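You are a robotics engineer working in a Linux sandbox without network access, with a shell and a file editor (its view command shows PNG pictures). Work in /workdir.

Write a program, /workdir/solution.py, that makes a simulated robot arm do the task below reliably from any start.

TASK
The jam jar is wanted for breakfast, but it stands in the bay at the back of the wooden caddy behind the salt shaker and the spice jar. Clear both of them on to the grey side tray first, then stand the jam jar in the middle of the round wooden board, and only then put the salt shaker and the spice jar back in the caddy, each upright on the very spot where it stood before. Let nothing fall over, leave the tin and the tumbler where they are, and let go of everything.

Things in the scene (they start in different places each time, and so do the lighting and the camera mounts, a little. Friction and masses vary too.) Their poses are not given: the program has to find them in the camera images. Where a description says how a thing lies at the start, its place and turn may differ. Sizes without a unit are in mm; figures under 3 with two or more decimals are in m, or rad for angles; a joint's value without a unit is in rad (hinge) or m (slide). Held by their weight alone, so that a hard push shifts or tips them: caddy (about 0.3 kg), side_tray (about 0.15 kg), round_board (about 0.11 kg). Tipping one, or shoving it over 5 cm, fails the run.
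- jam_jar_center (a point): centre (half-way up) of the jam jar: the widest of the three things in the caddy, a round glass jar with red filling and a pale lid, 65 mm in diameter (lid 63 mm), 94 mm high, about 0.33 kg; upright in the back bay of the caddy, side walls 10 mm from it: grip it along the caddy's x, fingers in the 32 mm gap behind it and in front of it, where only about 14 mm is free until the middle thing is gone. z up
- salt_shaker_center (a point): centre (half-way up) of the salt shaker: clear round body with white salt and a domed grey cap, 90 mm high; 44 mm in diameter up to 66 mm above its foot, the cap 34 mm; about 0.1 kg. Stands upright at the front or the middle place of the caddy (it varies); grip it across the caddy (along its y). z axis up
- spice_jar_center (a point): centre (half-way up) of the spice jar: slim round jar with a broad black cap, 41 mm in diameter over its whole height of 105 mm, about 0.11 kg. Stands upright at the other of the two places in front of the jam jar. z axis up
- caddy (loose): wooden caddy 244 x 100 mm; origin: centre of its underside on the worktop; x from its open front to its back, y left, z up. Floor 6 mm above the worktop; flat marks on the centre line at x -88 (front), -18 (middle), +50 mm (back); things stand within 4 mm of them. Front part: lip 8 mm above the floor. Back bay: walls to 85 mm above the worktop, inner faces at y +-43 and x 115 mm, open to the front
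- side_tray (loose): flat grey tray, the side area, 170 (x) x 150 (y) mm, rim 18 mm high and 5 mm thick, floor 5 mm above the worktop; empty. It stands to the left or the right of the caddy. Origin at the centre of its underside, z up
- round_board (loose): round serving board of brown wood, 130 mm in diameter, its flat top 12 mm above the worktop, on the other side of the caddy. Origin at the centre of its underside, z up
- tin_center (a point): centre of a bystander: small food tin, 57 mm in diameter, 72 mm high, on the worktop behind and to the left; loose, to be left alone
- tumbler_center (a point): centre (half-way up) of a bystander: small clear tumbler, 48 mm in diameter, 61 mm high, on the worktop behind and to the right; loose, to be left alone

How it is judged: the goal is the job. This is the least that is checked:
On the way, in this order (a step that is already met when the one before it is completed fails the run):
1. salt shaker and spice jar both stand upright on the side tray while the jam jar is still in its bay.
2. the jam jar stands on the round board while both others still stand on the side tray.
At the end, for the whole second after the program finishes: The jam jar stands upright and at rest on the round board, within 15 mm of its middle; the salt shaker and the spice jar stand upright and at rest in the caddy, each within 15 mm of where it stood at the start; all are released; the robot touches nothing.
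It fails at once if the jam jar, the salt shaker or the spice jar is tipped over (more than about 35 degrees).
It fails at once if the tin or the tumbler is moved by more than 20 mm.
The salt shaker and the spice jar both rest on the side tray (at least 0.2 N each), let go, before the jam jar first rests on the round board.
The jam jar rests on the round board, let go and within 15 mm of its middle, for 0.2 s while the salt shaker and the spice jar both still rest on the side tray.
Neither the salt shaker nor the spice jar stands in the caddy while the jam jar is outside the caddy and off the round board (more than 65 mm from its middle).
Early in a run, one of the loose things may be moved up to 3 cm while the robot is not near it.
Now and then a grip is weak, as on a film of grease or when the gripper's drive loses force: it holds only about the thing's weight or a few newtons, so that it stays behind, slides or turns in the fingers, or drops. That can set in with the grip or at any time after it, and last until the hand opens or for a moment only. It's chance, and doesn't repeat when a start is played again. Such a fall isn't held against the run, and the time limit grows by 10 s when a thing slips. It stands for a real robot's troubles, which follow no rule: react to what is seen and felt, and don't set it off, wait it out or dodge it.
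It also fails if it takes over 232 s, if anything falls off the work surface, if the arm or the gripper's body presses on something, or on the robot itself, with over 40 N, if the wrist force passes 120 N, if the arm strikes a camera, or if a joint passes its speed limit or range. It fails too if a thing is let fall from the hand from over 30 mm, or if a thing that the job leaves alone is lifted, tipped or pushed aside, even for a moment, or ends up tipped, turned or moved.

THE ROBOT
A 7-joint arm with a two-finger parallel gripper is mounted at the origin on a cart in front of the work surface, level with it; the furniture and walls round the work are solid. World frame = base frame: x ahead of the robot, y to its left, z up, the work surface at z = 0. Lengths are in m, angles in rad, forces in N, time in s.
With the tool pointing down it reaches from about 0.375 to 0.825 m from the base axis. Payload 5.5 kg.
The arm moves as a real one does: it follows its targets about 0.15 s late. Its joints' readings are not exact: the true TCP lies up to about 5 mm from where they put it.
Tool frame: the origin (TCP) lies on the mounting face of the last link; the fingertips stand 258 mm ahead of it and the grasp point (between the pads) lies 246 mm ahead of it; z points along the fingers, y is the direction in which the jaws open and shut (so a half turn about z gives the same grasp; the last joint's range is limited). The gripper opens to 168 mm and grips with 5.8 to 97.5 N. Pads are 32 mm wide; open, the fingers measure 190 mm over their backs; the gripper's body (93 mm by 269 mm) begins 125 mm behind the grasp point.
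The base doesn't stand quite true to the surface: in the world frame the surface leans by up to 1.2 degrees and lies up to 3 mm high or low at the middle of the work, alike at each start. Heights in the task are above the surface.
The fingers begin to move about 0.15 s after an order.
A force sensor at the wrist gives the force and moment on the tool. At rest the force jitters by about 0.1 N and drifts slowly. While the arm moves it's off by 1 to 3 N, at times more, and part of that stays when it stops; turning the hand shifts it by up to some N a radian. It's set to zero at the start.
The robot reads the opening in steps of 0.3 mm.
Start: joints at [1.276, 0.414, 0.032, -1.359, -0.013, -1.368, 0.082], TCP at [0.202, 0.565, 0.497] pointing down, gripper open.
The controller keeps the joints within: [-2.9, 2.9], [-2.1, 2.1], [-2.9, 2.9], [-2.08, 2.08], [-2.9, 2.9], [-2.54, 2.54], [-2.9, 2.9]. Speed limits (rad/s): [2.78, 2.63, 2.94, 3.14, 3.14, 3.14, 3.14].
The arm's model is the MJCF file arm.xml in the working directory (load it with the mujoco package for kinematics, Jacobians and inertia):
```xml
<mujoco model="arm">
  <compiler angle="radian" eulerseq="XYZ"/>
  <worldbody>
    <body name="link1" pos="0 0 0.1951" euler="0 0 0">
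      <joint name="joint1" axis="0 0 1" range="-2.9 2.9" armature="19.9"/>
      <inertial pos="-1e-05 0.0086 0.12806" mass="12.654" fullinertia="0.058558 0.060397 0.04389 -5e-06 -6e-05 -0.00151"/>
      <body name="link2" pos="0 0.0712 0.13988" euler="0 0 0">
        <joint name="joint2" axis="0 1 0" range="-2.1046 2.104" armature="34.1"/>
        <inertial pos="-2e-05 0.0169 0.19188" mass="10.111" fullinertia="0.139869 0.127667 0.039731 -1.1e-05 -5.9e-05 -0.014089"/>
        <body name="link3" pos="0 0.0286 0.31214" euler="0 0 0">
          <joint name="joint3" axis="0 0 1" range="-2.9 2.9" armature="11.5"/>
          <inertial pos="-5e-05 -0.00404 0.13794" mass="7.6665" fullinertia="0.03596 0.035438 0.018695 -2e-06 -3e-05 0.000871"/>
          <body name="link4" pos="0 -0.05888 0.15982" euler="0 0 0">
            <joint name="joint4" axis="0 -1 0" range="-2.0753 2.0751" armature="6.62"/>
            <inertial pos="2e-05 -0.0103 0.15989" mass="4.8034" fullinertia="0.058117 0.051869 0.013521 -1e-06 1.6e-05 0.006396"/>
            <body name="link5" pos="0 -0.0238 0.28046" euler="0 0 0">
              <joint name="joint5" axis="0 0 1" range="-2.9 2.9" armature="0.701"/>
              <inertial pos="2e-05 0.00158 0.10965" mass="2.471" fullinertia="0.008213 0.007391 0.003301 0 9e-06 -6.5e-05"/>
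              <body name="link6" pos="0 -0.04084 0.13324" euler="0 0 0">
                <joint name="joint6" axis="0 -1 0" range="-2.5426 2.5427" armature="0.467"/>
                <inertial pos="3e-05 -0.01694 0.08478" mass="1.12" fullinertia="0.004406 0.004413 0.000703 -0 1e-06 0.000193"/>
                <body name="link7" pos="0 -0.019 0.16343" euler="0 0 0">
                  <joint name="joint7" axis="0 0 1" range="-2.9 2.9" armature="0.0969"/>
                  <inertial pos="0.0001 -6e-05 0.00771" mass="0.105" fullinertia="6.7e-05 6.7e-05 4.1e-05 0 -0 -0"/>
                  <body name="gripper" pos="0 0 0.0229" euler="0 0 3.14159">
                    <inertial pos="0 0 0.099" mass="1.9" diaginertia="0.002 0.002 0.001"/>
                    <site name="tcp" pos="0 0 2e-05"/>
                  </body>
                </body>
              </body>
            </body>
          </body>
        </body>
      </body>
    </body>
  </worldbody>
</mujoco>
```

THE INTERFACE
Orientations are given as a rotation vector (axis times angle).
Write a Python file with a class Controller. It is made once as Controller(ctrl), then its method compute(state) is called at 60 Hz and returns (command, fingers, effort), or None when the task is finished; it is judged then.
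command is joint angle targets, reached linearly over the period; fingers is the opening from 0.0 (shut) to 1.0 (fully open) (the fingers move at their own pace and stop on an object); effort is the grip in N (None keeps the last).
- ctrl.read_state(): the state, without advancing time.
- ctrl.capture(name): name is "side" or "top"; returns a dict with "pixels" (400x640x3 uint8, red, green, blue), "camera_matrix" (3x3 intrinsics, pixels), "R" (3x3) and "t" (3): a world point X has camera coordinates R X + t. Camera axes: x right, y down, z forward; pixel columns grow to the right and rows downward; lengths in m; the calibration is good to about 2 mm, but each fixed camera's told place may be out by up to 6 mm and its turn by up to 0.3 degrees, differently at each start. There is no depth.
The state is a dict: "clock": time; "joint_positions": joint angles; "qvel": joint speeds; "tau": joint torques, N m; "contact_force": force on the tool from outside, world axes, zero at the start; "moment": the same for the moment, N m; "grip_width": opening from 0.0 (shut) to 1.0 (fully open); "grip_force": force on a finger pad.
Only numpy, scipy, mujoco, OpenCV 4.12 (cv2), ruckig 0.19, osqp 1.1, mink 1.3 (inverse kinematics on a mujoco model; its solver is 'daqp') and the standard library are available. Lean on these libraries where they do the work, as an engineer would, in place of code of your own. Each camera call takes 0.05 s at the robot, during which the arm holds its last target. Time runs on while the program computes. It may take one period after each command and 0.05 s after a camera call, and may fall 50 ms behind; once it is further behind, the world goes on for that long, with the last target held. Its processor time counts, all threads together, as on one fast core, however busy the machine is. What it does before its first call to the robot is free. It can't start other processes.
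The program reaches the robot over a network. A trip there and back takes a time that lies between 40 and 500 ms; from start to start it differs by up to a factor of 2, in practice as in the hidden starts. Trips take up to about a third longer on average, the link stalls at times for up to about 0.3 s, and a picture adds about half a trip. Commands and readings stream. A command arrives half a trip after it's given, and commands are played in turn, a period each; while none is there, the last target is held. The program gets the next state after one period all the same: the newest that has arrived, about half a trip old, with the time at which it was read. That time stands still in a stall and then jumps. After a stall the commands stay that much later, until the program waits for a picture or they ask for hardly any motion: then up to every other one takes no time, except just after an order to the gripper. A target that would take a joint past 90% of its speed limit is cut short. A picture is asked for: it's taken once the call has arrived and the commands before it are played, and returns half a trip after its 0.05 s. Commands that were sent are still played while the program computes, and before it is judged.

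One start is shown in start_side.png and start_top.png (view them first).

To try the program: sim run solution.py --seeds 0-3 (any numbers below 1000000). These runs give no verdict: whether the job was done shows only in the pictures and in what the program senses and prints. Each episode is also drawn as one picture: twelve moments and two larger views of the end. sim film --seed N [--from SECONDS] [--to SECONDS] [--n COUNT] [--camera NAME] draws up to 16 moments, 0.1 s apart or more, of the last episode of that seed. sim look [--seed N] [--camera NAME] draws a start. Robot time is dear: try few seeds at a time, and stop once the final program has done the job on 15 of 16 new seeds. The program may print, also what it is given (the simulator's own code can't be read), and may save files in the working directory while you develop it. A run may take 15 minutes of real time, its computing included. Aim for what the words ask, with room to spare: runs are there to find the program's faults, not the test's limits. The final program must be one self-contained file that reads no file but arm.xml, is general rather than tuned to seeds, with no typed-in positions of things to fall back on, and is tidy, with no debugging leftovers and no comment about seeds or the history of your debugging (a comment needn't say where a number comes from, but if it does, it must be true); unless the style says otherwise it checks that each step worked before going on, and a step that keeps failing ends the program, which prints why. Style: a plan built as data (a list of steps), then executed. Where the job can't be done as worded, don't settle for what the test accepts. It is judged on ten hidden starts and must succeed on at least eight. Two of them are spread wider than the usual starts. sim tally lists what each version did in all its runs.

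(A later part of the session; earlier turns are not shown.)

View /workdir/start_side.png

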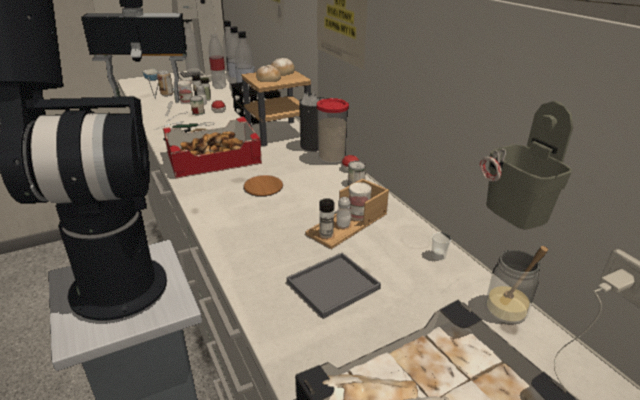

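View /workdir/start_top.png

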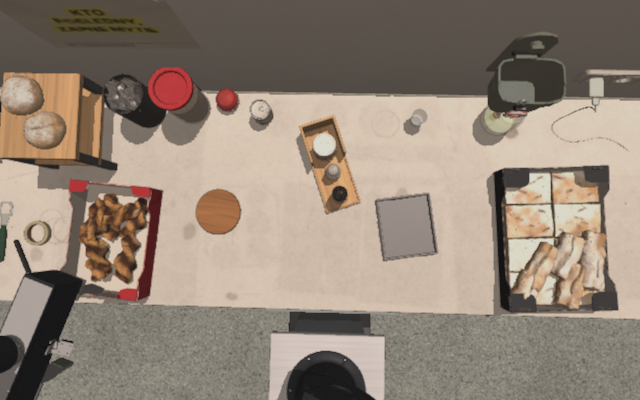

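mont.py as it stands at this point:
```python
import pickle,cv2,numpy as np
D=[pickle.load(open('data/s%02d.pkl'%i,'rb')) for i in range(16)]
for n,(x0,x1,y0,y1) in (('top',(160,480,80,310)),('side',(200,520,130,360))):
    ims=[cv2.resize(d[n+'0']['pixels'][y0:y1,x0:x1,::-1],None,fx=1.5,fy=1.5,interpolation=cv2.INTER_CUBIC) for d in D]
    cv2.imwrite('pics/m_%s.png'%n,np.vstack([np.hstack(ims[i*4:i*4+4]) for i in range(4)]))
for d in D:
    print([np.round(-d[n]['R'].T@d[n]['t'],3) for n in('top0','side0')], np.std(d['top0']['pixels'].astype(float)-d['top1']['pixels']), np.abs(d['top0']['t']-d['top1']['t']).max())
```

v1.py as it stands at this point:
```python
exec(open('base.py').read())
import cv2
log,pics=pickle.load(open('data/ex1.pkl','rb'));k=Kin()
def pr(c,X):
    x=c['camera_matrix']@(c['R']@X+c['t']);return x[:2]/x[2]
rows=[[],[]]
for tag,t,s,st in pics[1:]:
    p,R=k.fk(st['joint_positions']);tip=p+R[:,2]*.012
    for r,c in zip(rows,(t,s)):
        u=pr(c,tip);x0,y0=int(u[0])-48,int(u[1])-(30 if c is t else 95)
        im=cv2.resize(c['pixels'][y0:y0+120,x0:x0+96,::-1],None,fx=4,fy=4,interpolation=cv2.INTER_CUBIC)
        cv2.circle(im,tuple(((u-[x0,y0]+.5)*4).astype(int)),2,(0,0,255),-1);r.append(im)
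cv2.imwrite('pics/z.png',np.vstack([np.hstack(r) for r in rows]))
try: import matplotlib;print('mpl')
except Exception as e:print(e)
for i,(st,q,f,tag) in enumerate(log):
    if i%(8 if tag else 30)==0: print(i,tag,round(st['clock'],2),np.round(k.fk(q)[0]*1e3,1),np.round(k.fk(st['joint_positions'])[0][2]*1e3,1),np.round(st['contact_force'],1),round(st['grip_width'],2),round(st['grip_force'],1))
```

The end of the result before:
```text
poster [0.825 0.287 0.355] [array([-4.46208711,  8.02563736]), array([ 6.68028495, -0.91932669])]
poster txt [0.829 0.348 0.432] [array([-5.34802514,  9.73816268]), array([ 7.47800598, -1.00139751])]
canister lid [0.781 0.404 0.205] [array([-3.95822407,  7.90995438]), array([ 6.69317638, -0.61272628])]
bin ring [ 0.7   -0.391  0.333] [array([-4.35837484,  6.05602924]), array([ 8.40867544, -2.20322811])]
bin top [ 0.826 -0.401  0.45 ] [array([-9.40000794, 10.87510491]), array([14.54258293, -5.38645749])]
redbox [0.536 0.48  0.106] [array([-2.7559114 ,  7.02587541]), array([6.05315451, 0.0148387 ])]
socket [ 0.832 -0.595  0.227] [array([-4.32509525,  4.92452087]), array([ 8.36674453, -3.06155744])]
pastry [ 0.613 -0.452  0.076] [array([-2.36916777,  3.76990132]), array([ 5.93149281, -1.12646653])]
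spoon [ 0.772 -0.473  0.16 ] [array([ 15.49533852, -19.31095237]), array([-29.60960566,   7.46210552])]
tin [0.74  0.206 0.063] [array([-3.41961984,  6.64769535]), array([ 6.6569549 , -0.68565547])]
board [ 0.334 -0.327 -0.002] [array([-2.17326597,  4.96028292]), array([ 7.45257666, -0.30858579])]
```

```bash
cd /workdir; cat > vis.py <<'E'
import itertools
from dataclasses import dataclass

import cv2
import mink
import mujoco
import numpy as np
import ruckig
from scipy.optimize import least_squares
from scipy.spatial.transform import Rotation

cv2.setNumThreads(1)


# ---------------------------------------------------------------- shapes

def box(xs, ys, zs):
    return np.array(list(itertools.product(xs, ys, zs)), float)


def lathe(*rings):
    """Points on a solid of revolution, given its (radius, height) rings."""
    a = np.linspace(0, 2 * np.pi, 32, endpoint=False)
    return np.vstack([np.c_[r * np.cos(a), r * np.sin(a), np.full_like(a, z)] for r, z in rings])


def placed(points, poses):
    """Points (P, 3) moved to one pose (4,) or many (N, 4); a pose is x, y, z, yaw."""
    x, y, z, yaw = np.moveaxis(np.asarray(poses, float)[..., None], -2, 0)
    px, py, pz = np.asarray(points, float).T
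    c, s = np.cos(yaw), np.sin(yaw)
    return np.stack([x + c * px - s * py, y + s * px + c * py, z + pz], axis=-1)


def local(point, pose):
    """A point in the frame of a pose."""
    return placed([point[:3] - pose[:3]], [0, 0, 0, -pose[3]])[0]


# How a shape stands out, as weights on the (brightness, woodiness) channels; ANY is either way.
DARK, PALE, WOOD, ANY = (-1.0, 0.0), (1.0, 0.0), (0.0, 2.0), None


@dataclass(frozen=True, eq=False)
class Shape:
    solids: tuple
    contrast: tuple = ANY


BAY = box((.018, .122), (-.05, .05), (0, .085))
FIXTURES = {
    "caddy": Shape((box((-.122, .122), (-.05, .05), (0, .014)), BAY), WOOD),
    "tray": Shape((box((-.085, .085), (-.075, .075), (0, .018)),), DARK),
    "board": Shape((lathe((.065, 0), (.065, .012)),), WOOD),
}
LOOKS = {
    "salt": (Shape((lathe((.022, 0), (.022, .058), (.016, .066)), lathe((.017, .066), (.017, .078), (.012, .086), (.004, .09)))),),
    "spice": (Shape((lathe((.0205, 0), (.0205, .105)),)), Shape((lathe((.0205, .082), (.0205, .105)),), DARK)),
    "jam": (Shape((lathe((.0325, 0), (.0325, .07), (.0315, .094)),)), Shape((lathe((.0315, .094)),), PALE)),
}


# ---------------------------------------------------------------- vision

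class Camera:
    """A pinhole camera."""

    def __init__(self, K, R, t):
        self.K, self.R, self.t = K, R, t

    def project(self, points):
        p = points @ (self.K @ self.R).T + self.K @ self.t
        return p[..., :2] / p[..., 2:]

    def corrected(self, turn, shift):
        R = Rotation.from_rotvec(turn).as_matrix() @ self.R
        return Camera(self.K, R, R @ (self.R.T @ self.t - shift))


WORK_X, WORK_Y = (.25, .80), (-.44, .44)


class View:
    """A picture as brightness and woodiness relative to the worktop's colour."""

    def __init__(self, camera, pixels, white=None):
        self.camera, self.pixels = camera, pixels
        rgb = cv2.GaussianBlur(pixels.astype(np.float32), (0, 0), .5)
        if white is None:
            top = sample(rgb, camera.project(box(np.linspace(*WORK_X, 30), np.linspace(*WORK_Y, 40), [0])))
            white = np.median(top, axis=0)
        self.white = white
        r, g, b = cv2.split(rgb / white)
        self.channels = cv2.merge([(r + g + b) / 3, (r - b) / (r + b + .15)])

    def outline(self, shape, pose, hidden_by=()):
        """The visible silhouette: points in the shape's frame and their outward normals in the picture."""
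        corners = [self.camera.project(placed(s, pose)).astype(np.float32) for s in shape.solids]
        points, normals = [], []
        for i, (solid, uv) in enumerate(zip(shape.solids, corners)):
            ring = cv2.convexHull(uv, returnPoints=False)[:, 0]
            ring = np.r_[ring, ring[0]]
            edges = np.diff(uv[ring], axis=0)
            arc = np.r_[0, np.cumsum(np.linalg.norm(edges, axis=1))]
            at = np.arange(.5, arc[-1], max(1., arc[-1] / 120))
            p = np.stack([np.interp(at, arc, c) for c in solid[ring].T], axis=1)
            e = edges[np.searchsorted(arc, at) - 1]
            n = np.c_[e[:, 1], -e[:, 0]] / np.linalg.norm(e, axis=1)[:, None]
            seen = ~covered(self.camera.project(placed(p, pose)) + .5 * n, corners[:i] + corners[i + 1:])
            points.append(p[seen])
            normals.append(n[seen])
        points, normals = np.vstack(points), np.vstack(normals)
        seen = ~covered(self.camera.project(placed(points, pose)), [self.camera.project(s) for s in hidden_by], 1.)
        return points[seen], normals[seen]

    def edges(self, uv, normals, contrast):
        """How clearly (up to 1) there is an edge of that contrast at each pixel position."""
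        step = sample(self.channels, uv - .9 * normals) - sample(self.channels, uv + .9 * normals)
        d = np.hypot(step[..., 0], 2 * step[..., 1]) if contrast is ANY else step @ np.float32(contrast)
        return d / (np.abs(d) + .15)


def sample(image, uv):
    flat = uv.astype(np.float32).reshape(-1, uv.shape[-2], 2)
    out = cv2.remap(image, flat, None, cv2.INTER_LINEAR, borderMode=cv2.BORDER_REPLICATE)
    return out.reshape(uv.shape[:-1] + image.shape[2:])


def covered(uv, solids, margin=0.):
    """Which pixel positions lie within the convex hull of any of the projected solids."""
    inside = np.zeros(uv.shape[:-1], bool)
    for solid in solids:
        hull = cv2.convexHull(solid.astype(np.float32))[:, 0]
        e = np.roll(hull, -1, axis=0) - hull
        n = np.c_[e[:, 1], -e[:, 0]] / np.linalg.norm(e, axis=1)[:, None]
        inside |= (uv @ n.T - (hull * n).sum(axis=1) < margin).all(axis=-1)
    return inside


def search(score, start, span, step):
    """Maximise score on a grid about start, then on two finer grids; returns the best point and score."""
    best, span, step = (np.array(a, float) for a in (start, span, step))
    for _ in range(3):
        axes = [d * np.arange(-round(s / d), round(s / d) + 1) for s, d in zip(span, step)]
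        grid = best + np.stack(np.meshgrid(*axes), axis=-1).reshape(-1, len(best))
        scores = score(grid)
        best = grid[scores.argmax()]
        span, step = np.minimum(span, step), step / 3
    return best, float(scores.max())


def matcher(views, shapes, pose, hidden_by=()):
    """A function that scores poses near this one by the edges along the shapes' outlines."""
    parts = [(v, s.contrast, *v.outline(s, pose, hidden_by)) for v in views for s in shapes]
    parts = [p for p in parts if len(p[2])]
    return lambda poses: np.hstack([np.zeros((len(poses), 1))] + [
        v.edges(v.camera.project(placed(p, poses)), n, c) for v, c, p, n in parts]).mean(axis=1)


def fit(views, shapes, pose, reach, turn=0., hidden_by=()):
    """The best upright pose within reach (and turn) of the given one, and its score."""
    step = (.003, .003, 1, .035)
    if reach > .006:
        pose, _ = search(matcher(views, shapes, pose, hidden_by), pose, (reach, reach, 0, turn), step)
    return search(matcher(views, shapes, pose, hidden_by), pose, (.003, .003, 0, min(turn, .035)), step)


def pixel_shift(view, shape, pose, reach, hidden_by=()):
    """How far, in pixels, a shape appears from where it is expected, and the score there."""
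    points, normals = view.outline(shape, pose, hidden_by)
    uv = view.camera.project(placed(points, pose))
    return search(lambda d: view.edges(uv + d[:, None], normals, shape.contrast).mean(axis=1),
                  (0, 0), (reach, reach), (.75, .75))


def find_fixture(view, name):
    """Search the whole worktop for a fixture: by its area first, then by its outline."""
    shape, cell, half = FIXTURES[name], .005, 32
    xs, ys = (np.arange(lo - half * cell, hi + half * cell, cell) for lo, hi in (WORK_X, WORK_Y))
    ground = box(xs, ys, [.015]).reshape(len(xs), len(ys), 3)
    plan = sample(view.channels, view.camera.project(ground)) - np.float32([1, 0])
    plan = np.clip(plan @ np.float32(shape.contrast), 0, .25 if shape.contrast is DARK else .45)
    yaws = [0.] if name == "board" else np.arange(-.9, .91, .1)
    maps = []
    for yaw in yaws:
        inside = np.zeros((2 * half + 1,) * 2, np.float32)
        footprint = placed(shape.solids[0], (0, 0, 0, yaw))[:, 1::-1] / cell + half
        cv2.fillConvexPoly(inside, cv2.convexHull(np.int32(footprint.round())), 1)
        around = cv2.dilate(inside, np.ones((7, 7))) - inside
        maps.append(cv2.matchTemplate(plan, inside / inside.sum() - around / around.sum(), cv2.TM_CCORR))
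    heat, turn = np.max(maps, axis=0), np.argmax(maps, axis=0)
    fits = []
    for _ in range(3):
        i, j = np.unravel_index(heat.argmax(), heat.shape)
        if fits and heat[i, j] < .6 * np.max(maps):
            break
        guess = (xs[i + half], ys[j + half], 0, yaws[turn[i, j]])
        fits.append(fit([view], [shape], guess, .021, 0 if name == "board" else .105))
        cv2.circle(heat, (int(j), int(i)), 8, -1, -1)
    return max(fits, key=lambda f: f[1])
E
cat > t1.py <<'E'
from vis import *
import pickle,time
def draw(v,items,c,w,h,f):
    u=v.camera.project(np.array(c));x0,y0=int(u[0])-w//2,int(u[1])-h//2
    P=cv2.copyMakeBorder(v.pixels,200,200,200,200,0)
    im=cv2.resize(P[y0+200:y0+200+h,x0+200:x0+200+w,::-1],None,fx=f,fy=f,interpolation=cv2.INTER_CUBIC)
    for it in items:
        sh,pose=it[:2]
        p,n=v.outline(sh,pose,it[2] if len(it)>2 else ())
        for q in v.camera.project(placed(p,pose)): cv2.circle(im,tuple(((q-[x0,y0]+.5)*f).astype(int)),1,(255,0,0),-1)
    return im
if __name__=='__main__':
  ims=[];im2=[];np.set_printoptions(precision=3,suppress=True,linewidth=200)
  for i in range(16):
    d=pickle.load(open('data/s%02d.pkl'%i,'rb'));t0=time.process_time()
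    T,S=[View(Camera(c['camera_matrix'],c['R'],c['t']),c['pixels']) for c in(d['top0'],d['side0'])]
    F={n:find_fixture(T,n) for n in FIXTURES}
    cad=F['caddy'][0];it=[];out=[]
    for n,x in (('jam',.05),('spice',-.018),('spice',-.088),('salt',-.018),('salt',-.088)):
        p,s=fit([T],LOOKS[n][-1:],np.r_[placed([[x,0,.006]],cad)[0],0],.009);out.append((n,p,s))
    k=1 if out[1][2]>out[2][2] else 2
    sel=[out[0],out[k],out[5-k]]
    print(i,*[f"{n}{p[[0,1,3]]} {s:.2f} {pixel_shift(S,FIXTURES[n],p,8)[0].round(1)}" for n,(p,s) in F.items()],round(time.process_time()-t0,2))
    print('     jamx %.3f'%out[0][1][0],[(n,(local(p,cad)[:2]*1e3).round(1).tolist(),round(s,2)) for n,p,s in sel],round(out[3-k][2],2))
    ims.append(draw(T,[(FIXTURES['caddy'],cad)]+[(LOOKS[n][-1],p) for n,p,s in sel],cad[:3]+[0,0,.04],60,110,4))
    im2.append(draw(T,[(FIXTURES['tray'],F['tray'][0])],F['tray'][0][:3],80,80,3))
  cv2.imwrite('pics/z.png',np.vstack([np.hstack(ims[:8]),np.hstack(ims[8:]),np.hstack(im2[:8]),np.hstack(im2[8:])]))
E
python t1.py
```

View /workdir/pics/z.png

```text
0 caddy[ 0.662 -0.083 -0.1  ] 0.64 [-2.5  1.5] tray[ 0.599 -0.305  0.127] 0.68 [-1.4  3.7] board[0.559 0.234 0.   ] 0.64 [-2.   0.8] 0.22
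     jamx 0.710 [('jam', [48.5, 1.5], 0.66), ('spice', [-19.4, 0.5], 0.56), ('salt', [-88.5, -5.1], 0.59)] 0.36
1 caddy[ 0.533 -0.053  0.177] 0.64 [4.  2.5] tray[ 0.446 -0.252 -0.051] 0.68 [5.1 5.2] board[0.47  0.193 0.   ] 0.64 [3.6 1.7] 0.2
     jamx 0.583 [('jam', [50.7, -1.8], 0.65), ('spice', [-87.4, -2.5], 0.65), ('salt', [-18.5, 0.8], 0.58)] 0.4
2 caddy[ 0.594  0.062 -0.119] 0.64 [-1.6 -1.5] tray[ 0.522 -0.322 -0.254] 0.65 [-0.9  1.2] board[0.514 0.376 0.   ] 0.66 [-1.6 -1.8] 0.24
     jamx 0.644 [('jam', [50.3, 0.0], 0.7), ('spice', [-19.2, 1.5], 0.63), ('salt', [-88.1, -2.4], 0.57)] 0.4
3 caddy[ 0.608 -0.097  0.169] 0.63 [-0.5  0.2] tray[ 0.569 -0.293 -0.192] 0.63 [0.  1.3] board[0.492 0.205 0.   ] 0.63 [0.8 0.1] 0.24
     jamx 0.657 [('jam', [50.3, 2.0], 0.57), ('spice', [-86.5, 1.1], 0.67), ('salt', [-19.1, 1.2], 0.63)] 0.51
4 caddy[ 0.66  -0.031 -0.284] 0.65 [1.8 0.8] tray[ 0.623 -0.192 -0.192] 0.66 [2.6 2.4] board[0.596 0.256 0.   ] 0.67 [0.5 0.2] 0.19
     jamx 0.709 [('jam', [51.0, 2.4], 0.57), ('spice', [-15.9, 1.0], 0.58), ('salt', [-87.8, -3.1], 0.59)] 0.45
5 caddy[ 0.635  0.033 -0.092] 0.62 [-0.6 -1.5] tray[ 0.372  0.331 -0.258] 0.66 [-2.  -0.9] board[ 0.529 -0.269  0.   ] 0.64 [0.2 0.4] 0.21
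     jamx 0.686 [('jam', [51.2, 1.1], 0.63), ('spice', [-88.0, 0.3], 0.65), ('salt', [-18.5, 5.6], 0.56)] 0.46
6 caddy[ 0.663  0.074 -0.235] 0.59 [ 0.4 -1.9] tray[ 0.616  0.29  -0.092] 0.64 [ 0.7 -1.6] board[ 0.563 -0.203  0.   ] 0.65 [ 0.1 -1.6] 0.23
     jamx 0.714 [('jam', [52.8, 1.3], 0.61), ('spice', [-19.9, -2.2], 0.54), ('salt', [-89.5, -0.7], 0.53)] 0.37
7 caddy[0.612 0.053 0.142] 0.65 [-2.8 -0.4] tray[ 0.607 -0.287  0.184] 0.70 [-2.2  1.8] board[0.451 0.281 0.   ] 0.64 [-2.1 -0.5] 0.19
     jamx 0.660 [('jam', [49.2, -0.6], 0.61), ('spice', [-24.0, 0.5], 0.6), ('salt', [-88.6, 0.4], 0.63)] 0.51
8 caddy[ 0.521 -0.07  -0.13 ] 0.60 [1.7 1.8] tray[ 0.47   0.34  -0.073] 0.65 [1.  1.4] board[ 0.341 -0.37   0.   ] 0.63 [2.3 4.5] 0.24
     jamx 0.570 [('jam', [49.1, 1.6], 0.59), ('spice', [-19.2, -1.2], 0.67), ('salt', [-85.3, 0.0], 0.58)] 0.5
9 caddy[ 0.53  -0.101 -0.13 ] 0.64 [-4.6  1.5] tray[0.438 0.33  0.231] 0.65 [-4.2  0.6] board[ 0.34  -0.327  0.   ] 0.61 [-4.7  3.8] 0.2
     jamx 0.582 [('jam', [52.5, 1.7], 0.64), ('spice', [-15.9, 2.0], 0.59), ('salt', [-87.3, -0.6], 0.56)] 0.34
10 caddy[0.664 0.071 0.13 ] 0.62 [-1.7 -1.5] tray[ 0.47  -0.248  0.184] 0.65 [-1.1  0.9] board[0.484 0.331 0.   ] 0.58 [-1.6 -1.7] 0.23
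     jamx 0.714 [('jam', [50.4, 0.6], 0.63), ('spice', [-16.9, -1.8], 0.54), ('salt', [-84.9, 0.6], 0.57)] 0.39
11 caddy[ 0.628  0.046 -0.278] 0.63 [ 1.6 -2.5] tray[ 0.441  0.351 -0.208] 0.58 [ 1.7 -1.4] board[ 0.612 -0.238  0.   ] 0.61 [ 2.5 -2.2] 0.24
     jamx 0.676 [('jam', [50.1, -1.7], 0.71), ('spice', [-19.1, 0.0], 0.58), ('salt', [-89.3, -1.4], 0.58)] 0.34
12 caddy[0.48  0.183 0.265] 0.60 [-2.8  0.6] tray[ 0.431 -0.195 -0.219] 0.68 [-1.6  3.1] board[0.322 0.368 0.   ] 0.60 [-2.8  0.8] 0.2
     jamx 0.528 [('jam', [49.2, -1.5], 0.63), ('spice', [-16.6, 1.3], 0.65), ('salt', [-84.9, -2.6], 0.54)] 0.5
13 caddy[0.528 0.08  0.169] 0.62 [-2.2  0.6] tray[ 0.425 -0.157 -0.281] 0.62 [-2.2  2.8] board[0.336 0.305 0.   ] 0.57 [-1.9  0.2] 0.21
     jamx 0.577 [('jam', [49.8, 0.7], 0.61), ('spice', [-15.8, -3.1], 0.6), ('salt', [-86.9, 0.5], 0.59)] 0.38
14 caddy[0.659 0.042 0.369] 0.63 [0.5 1.8] tray[0.576 0.354 0.123] 0.67 [0.4 1.8] board[ 0.622 -0.242  0.   ] 0.59 [1.2 3.1] 0.24
     jamx 0.706 [('jam', [50.4, -0.9], 0.7), ('spice', [-88.1, 2.5], 0.61), ('salt', [-11.5, 2.1], 0.55)] 0.3
15 caddy[ 0.541  0.025 -0.351] 0.61 [-0.1  1.3] tray[ 0.423  0.22  -0.084] 0.61 [0.1 1.3] board[ 0.435 -0.268  0.   ] 0.63 [0.  2.7] 0.25
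     jamx 0.588 [('jam', [51.9, -3.2], 0.59), ('spice', [-17.6, -2.0], 0.59), ('salt', [-88.7, 1.9], 0.53)] 0.39
```

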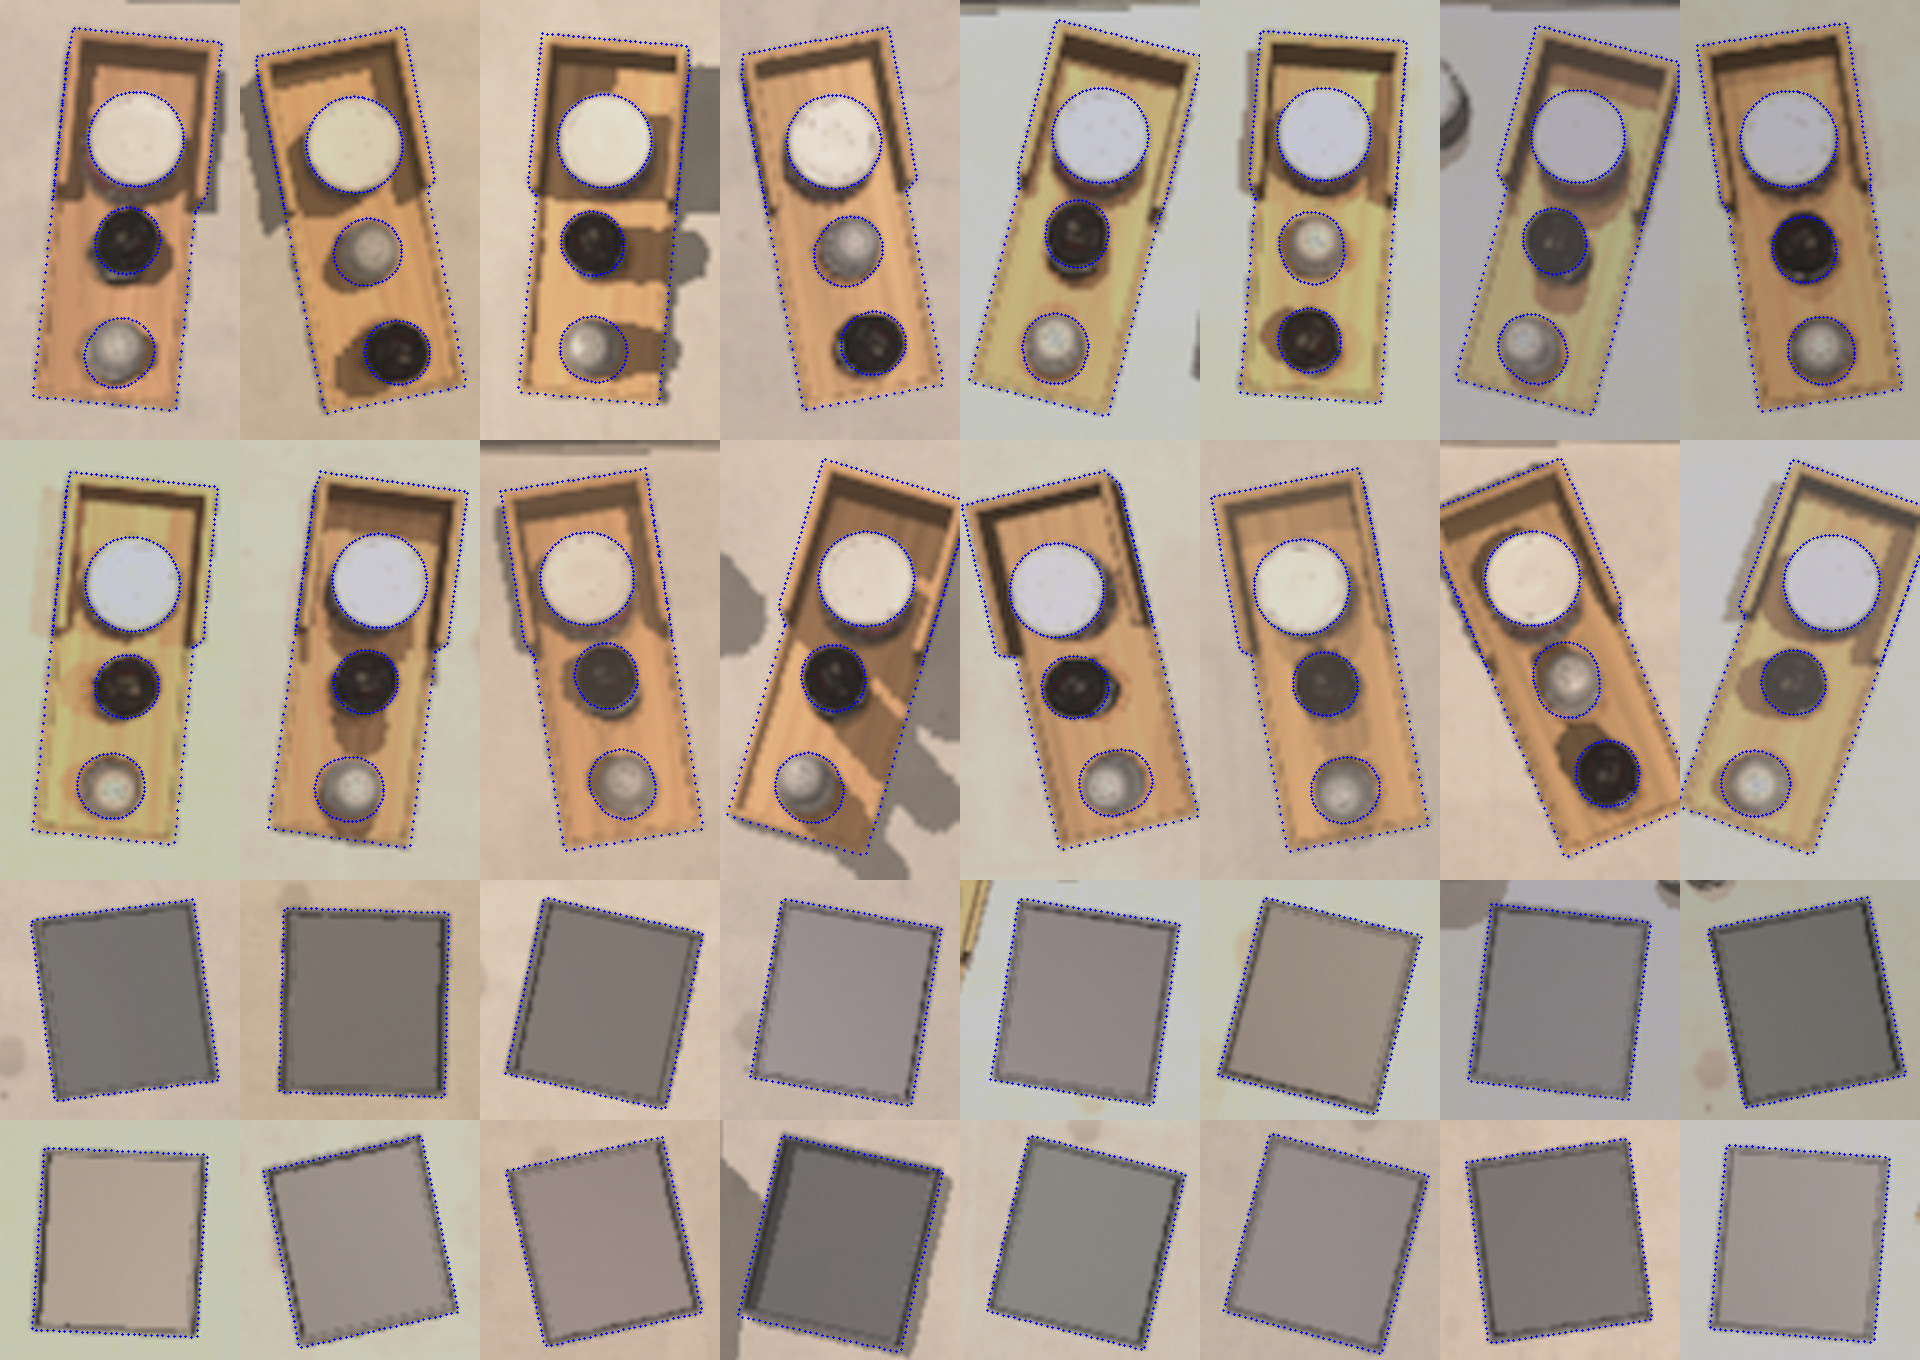

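```bash
cd /workdir; cat > ex2.py <<'E'
exec(open('base.py').read())
class Controller(Base):
    def run(s):
        yield from s.snap()
        s.out='data/c%06d.pkl'%int(abs(s.pics[0][1]['t'][0])*1e6)
        s.f=.6
        X=lambda a:Rot.from_rotvec([a,0,0]).as_matrix()
        yield from s.move([.42,.36,.22],down(-np.pi/2),v=.4)
        yield from s.move([.46,.3,.2],down(-np.pi+1e-3),v=.4)
        for y in(.2,0,-.2):
            yield from s.move([.5,y,.16],X(-.6)@down(-np.pi),v=.4);yield from s.snap()
        if abs(abs(s.pics[0][1]['t'][0])-.008566)<2e-6:
            s.f=0
            yield from s.move([.64,-.02,.2],down(-np.pi));yield from s.move([.67,-.02,.064]);yield from s.wait(.7)
            f0=s.st['contact_force'][0]
            yield from s.move([.76,-.02,.064],v=.005,lin=True,stop=lambda:abs(s.st['contact_force'][0]-f0)>3)
            print(s.k.fk(s.st['joint_positions'])[0],s.st['contact_force'])
            yield from s.move([.66,-.02,.1]);yield from s.wait(.5)
E
sim run ex2.py --seeds 12;sim run ex2.py --seeds 6-8; ls data
```

```text
seed 12: ran (24.62 s)
  peaks (forces smoothed over 0.04 s; joint_speed as a share of its limit): {'wrist_N': 28.16, 'joint_speed': 0.34}
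  printed:
    [ 0.694246   -0.01962783  0.06394911] [-1.21004411  1.53898321  1.0532314 ]
seed 12 drawn, picture: /workdir/pics/film_18_12.png
1 run
seed 6: ran (16.21 s)
  peaks (forces smoothed over 0.04 s; joint_speed as a share of its limit): {'wrist_N': 2.67, 'joint_speed': 0.34}
seed 7: ran (15.47 s)
  peaks (forces smoothed over 0.04 s; joint_speed as a share of its limit): {'wrist_N': 2.5, 'joint_speed': 0.34}
seed 8: ran (15.16 s)
  peaks (forces smoothed over 0.04 s; joint_speed as a share of its limit): {'wrist_N': 2.68, 'joint_speed': 0.34}
seed 6 drawn, picture: /workdir/pics/film_21_6.png
seed 7 drawn, picture: /workdir/pics/film_21_7.png
seed 8 drawn, picture: /workdir/pics/film_21_8.png
3 run
c006080.pkl
c008566.pkl
c012594.pkl
c014639.pkl
ex1.pkl
s00.pkl
s01.pkl
s02.pkl
s03.pkl
s04.pkl
s05.pkl
s06.pkl
s07.pkl
s08.pkl
s09.pkl
s10.pkl
s11.pkl
s12.pkl
s13.pkl
s14.pkl
s15.pkl
```

```bash
cd /workdir; cat > t2.py <<'E'
from t1 import *
exec(open('base.py').read())
import glob
k=Kin();np.set_printoptions(precision=2,suppress=True,linewidth=200)
for i in range(16):
    c=pickle.load(open('data/s%02d.pkl'%i,'rb'))['top0'];v=View(Camera(c['camera_matrix'],c['R'],c['t']),c['pixels'])
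    xs=np.arange(.8,.87,.001);g=sample(v.channels,v.camera.project(box(xs,np.arange(-.1,0,.005)-.2,[0]).reshape(len(xs),-1,3)))[...,0].mean(1)
    print('%.3f'%xs[np.argmax(g<.7)],end=' ')
print()
rows=[]
for f in sorted(glob.glob('data/c*.pkl')):
    log,pics=pickle.load(open(f,'rb'));row=[]
    for tag,t,s,st in pics[1:]:
        p,R=k.fk(st['joint_positions']);w=st['grip_width']*.168/2
        for c in (t,s):
            v=View(Camera(c['camera_matrix'],c['R'],c['t']),c['pixels'])
            sol=[box((-.016,.016),(q*w,q*(w+.011)),(-.025,.012))@R.T for q in(-1,1)]
            pose=np.r_[p,0];sh=Shape(tuple(sol),DARK);hid=[p+box((-.03,.03),(-.1,.1),(-.1,-.022))@R.T]
            d,sc=pixel_shift(v,sh,pose,8,hid);print(d,round(sc,2),end=' | ')
            K=v.camera.K.copy();K[:2,2]+=d;v.camera.K=K
            row.append(draw(v,[(sh,pose,hid)],p+[0,.02,.02],64,64,5))
    print();rows.append(np.hstack(row))
cv2.imwrite('pics/z.png',np.vstack(rows))
E
python t2.py
```

View /workdir/pics/z.png

```text
0.833 0.824 0.834 0.830 0.821 0.826 0.831 0.832 0.828 0.835 0.830 0.821 0.827 0.835 0.830 0.829 
[-0.67 -1.08] 0.4 | [-4.08  0.75] 0.34 | [-0.17 -1.17] 0.58 | [-1.83 -4.  ] 0.53 | 
Traceback (most recent call last):
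  File "/workdir/t2.py", line 19, in <module>
    d,sc=pixel_shift(v,sh,pose,8,hid);print(d,round(sc,2),end=' | ')
         ~~~~~~~~~~~^^^^^^^^^^^^^^^^^
  File "/workdir/vis.py", line 172, in pixel_shift
    return search(lambda d: view.edges(uv + d[:, None], normals, shape.contrast).mean(axis=1),
  File "/workdir/vis.py", line 146, in search
    scores = score(grid)
  File "/workdir/vis.py", line 172, in <lambda>
    return search(lambda d: view.edges(uv + d[:, None], normals, shape.contrast).mean(axis=1),
                            ~~~~~~~~~~^^^^^^^^^^^^^^^^^^^^^^^^^^^^^^^^^^^^^^^^^^
  File "/workdir/vis.py", line 118, in edges
    step = sample(self.channels, uv - .9 * normals) - sample(self.channels, uv + .9 * normals)
           ~~~~~~^^^^^^^^^^^^^^^^^^^^^^^^^^^^^^^^^^
  File "/workdir/vis.py", line 124, in sample
    flat = uv.astype(np.float32).reshape(-1, uv.shape[-2], 2)
ValueError: cannot reshape array of size 0 into shape (0,2)
```

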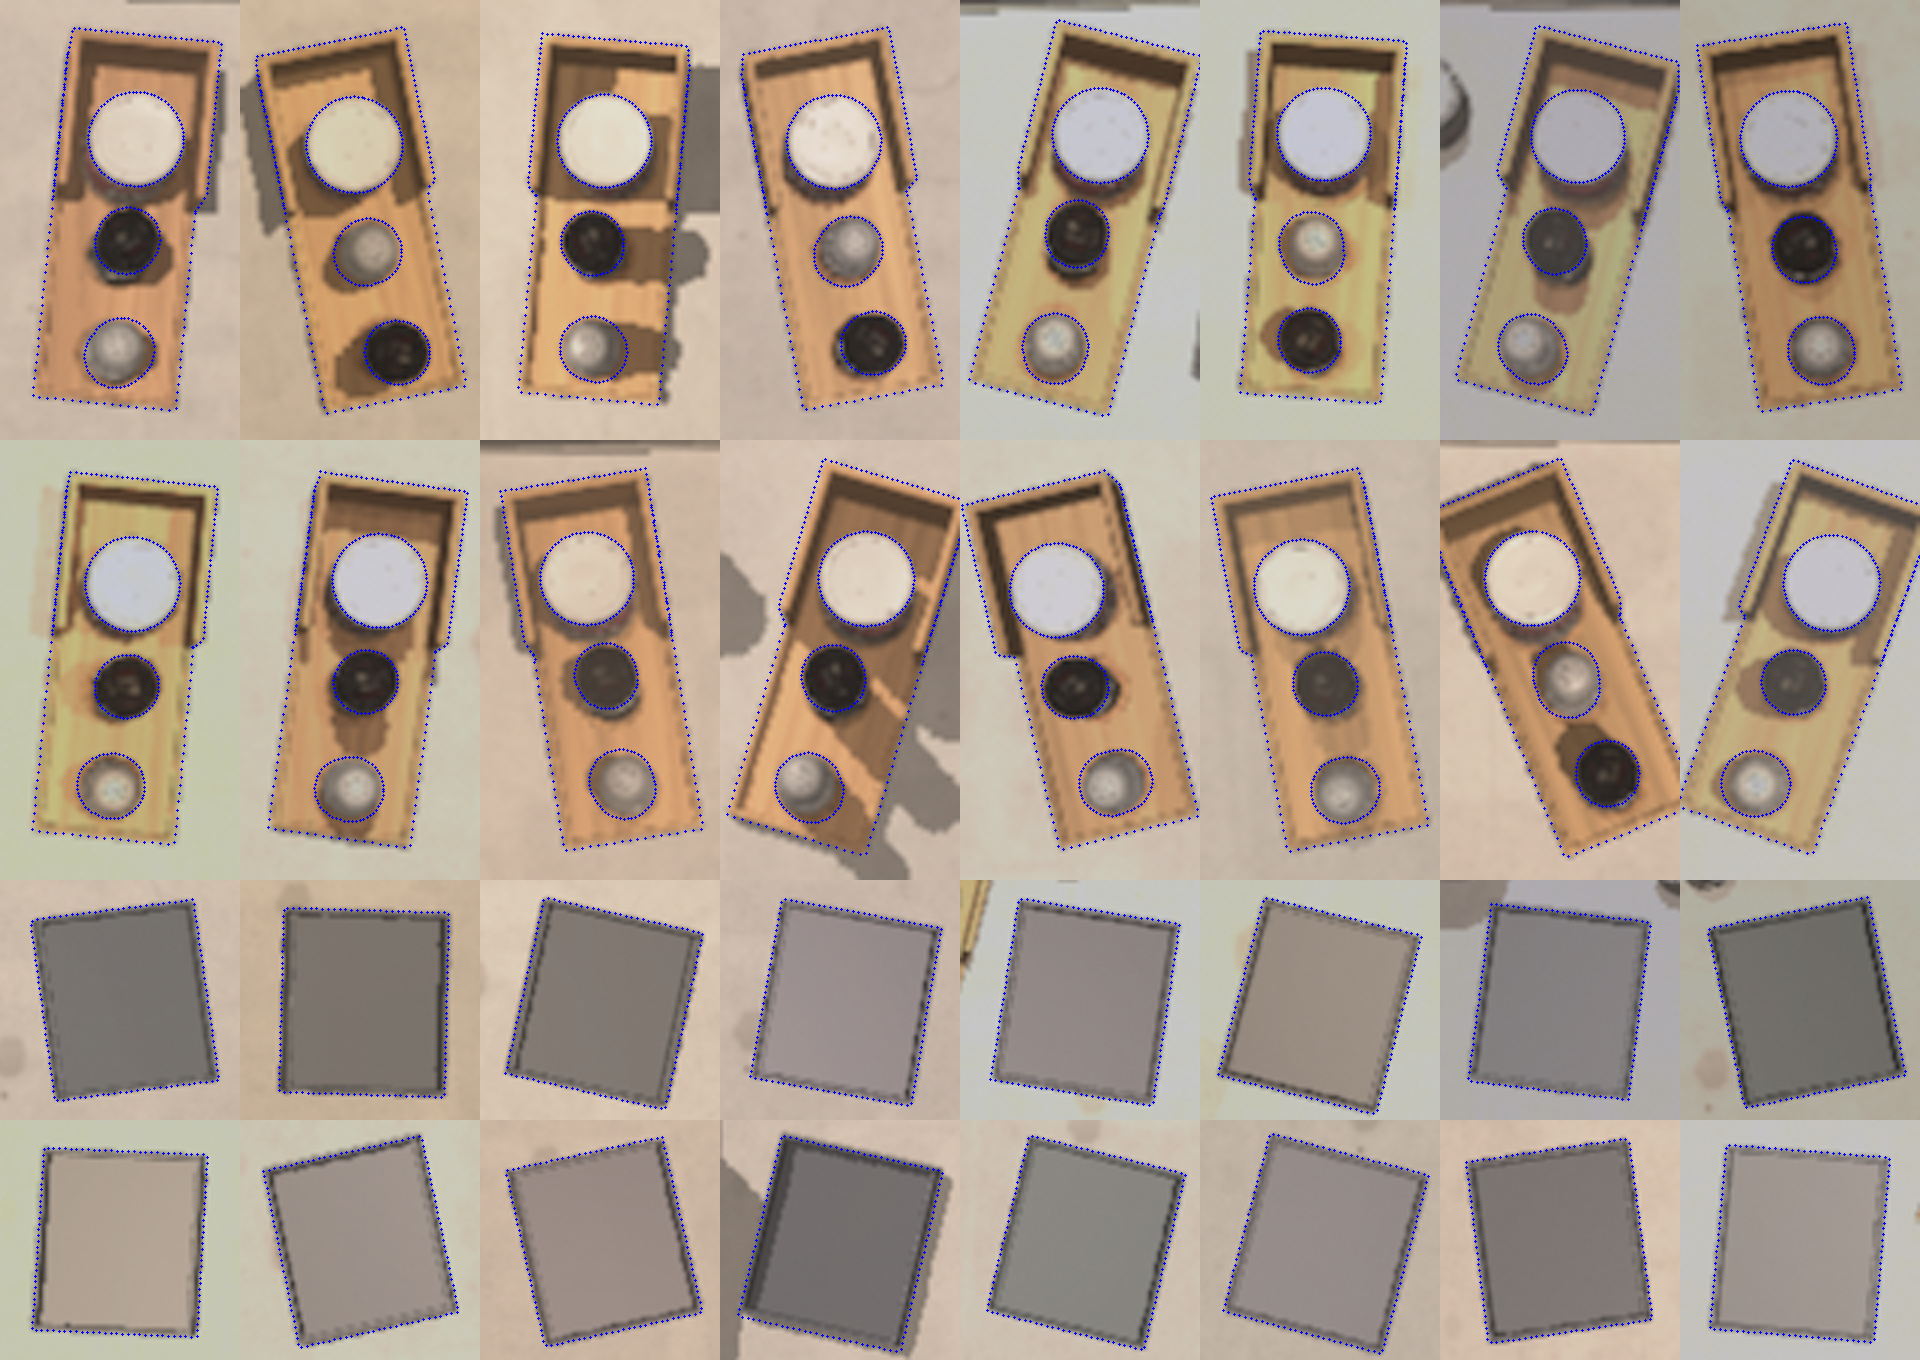

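```bash
cd /workdir; cat > t2.py <<'E'
from t1 import *
exec(open('base.py').read())
import glob
k=Kin();np.set_printoptions(precision=2,suppress=True,linewidth=200)
rows=[]
for f in sorted(glob.glob('data/c*.pkl')):
    log,pics=pickle.load(open(f,'rb'));row=[]
    for tag,t,s,st in pics[1:]:
        p,R=k.fk(st['joint_positions']);w=st['grip_width']*.168/2
        for c in (t,s):
            v=View(Camera(c['camera_matrix'],c['R'],c['t']),c['pixels'])
            sol=[box((-.016,.016),(q*w,q*(w+.011)),(-.025,.012))@R.T for q in(-1,1)]
            pose=np.r_[p,0];sh=Shape(tuple(sol),DARK)
            P,n=v.outline(sh,pose);m=P@R[:,2]>-.024;uv=v.camera.project(P[m]+p);n=n[m]
            d,sc=search(lambda d:v.edges(uv+d[:,None],n,DARK).mean(1),(0,0),(8,8),(.75,.75));print(d,round(sc,2),end=' | ')
            x0,y0=(v.camera.project(p+[0,.02,.02])-32).astype(int)
            im=cv2.resize(v.pixels[y0:y0+64,x0:x0+64,::-1],None,fx=5,fy=5,interpolation=cv2.INTER_CUBIC)
            for q in uv+d: cv2.circle(im,tuple(((q-[x0,y0]+.5)*5).astype(int)),1,(0,0,255),-1)
            row.append(im)
    print();rows.append(np.hstack(row))
cv2.imwrite('pics/z.png',np.vstack(rows))
E
python t2.py
```

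View /workdir/pics/z.png

```text
[-0.5  -1.33] 0.34 | [-4.08  0.75] 0.35 | [-0.08 -1.08] 0.49 | [-1.42 -1.92] 0.52 | [-0.33 -0.83] 0.52 | [-5.5   0.67] 0.33 | 
[-9.25 -1.  ] 0.35 | [-5.25  0.75] 0.37 | [-1.75 -0.75] 0.57 | [-5.08  1.58] 0.29 | [-1.67 -0.17] 0.48 | [-2.25 -0.75] 0.62 | 
[ 0.42 -0.67] 0.54 | [-1.33 -1.25] 0.43 | [ 0.58 -0.67] 0.64 | [-0.92  2.08] 0.41 | [ 1.33 -0.5 ] 0.52 | [ 1.92 -2.  ] 0.45 | 
[ 1.17 -0.67] 0.37 | [-0.58  2.17] 0.35 | [ 1.33 -0.17] 0.38 | [2.25 0.58] 0.37 | [1.17 0.08] 0.62 | [-4.17 -6.92] 0.36 |
```

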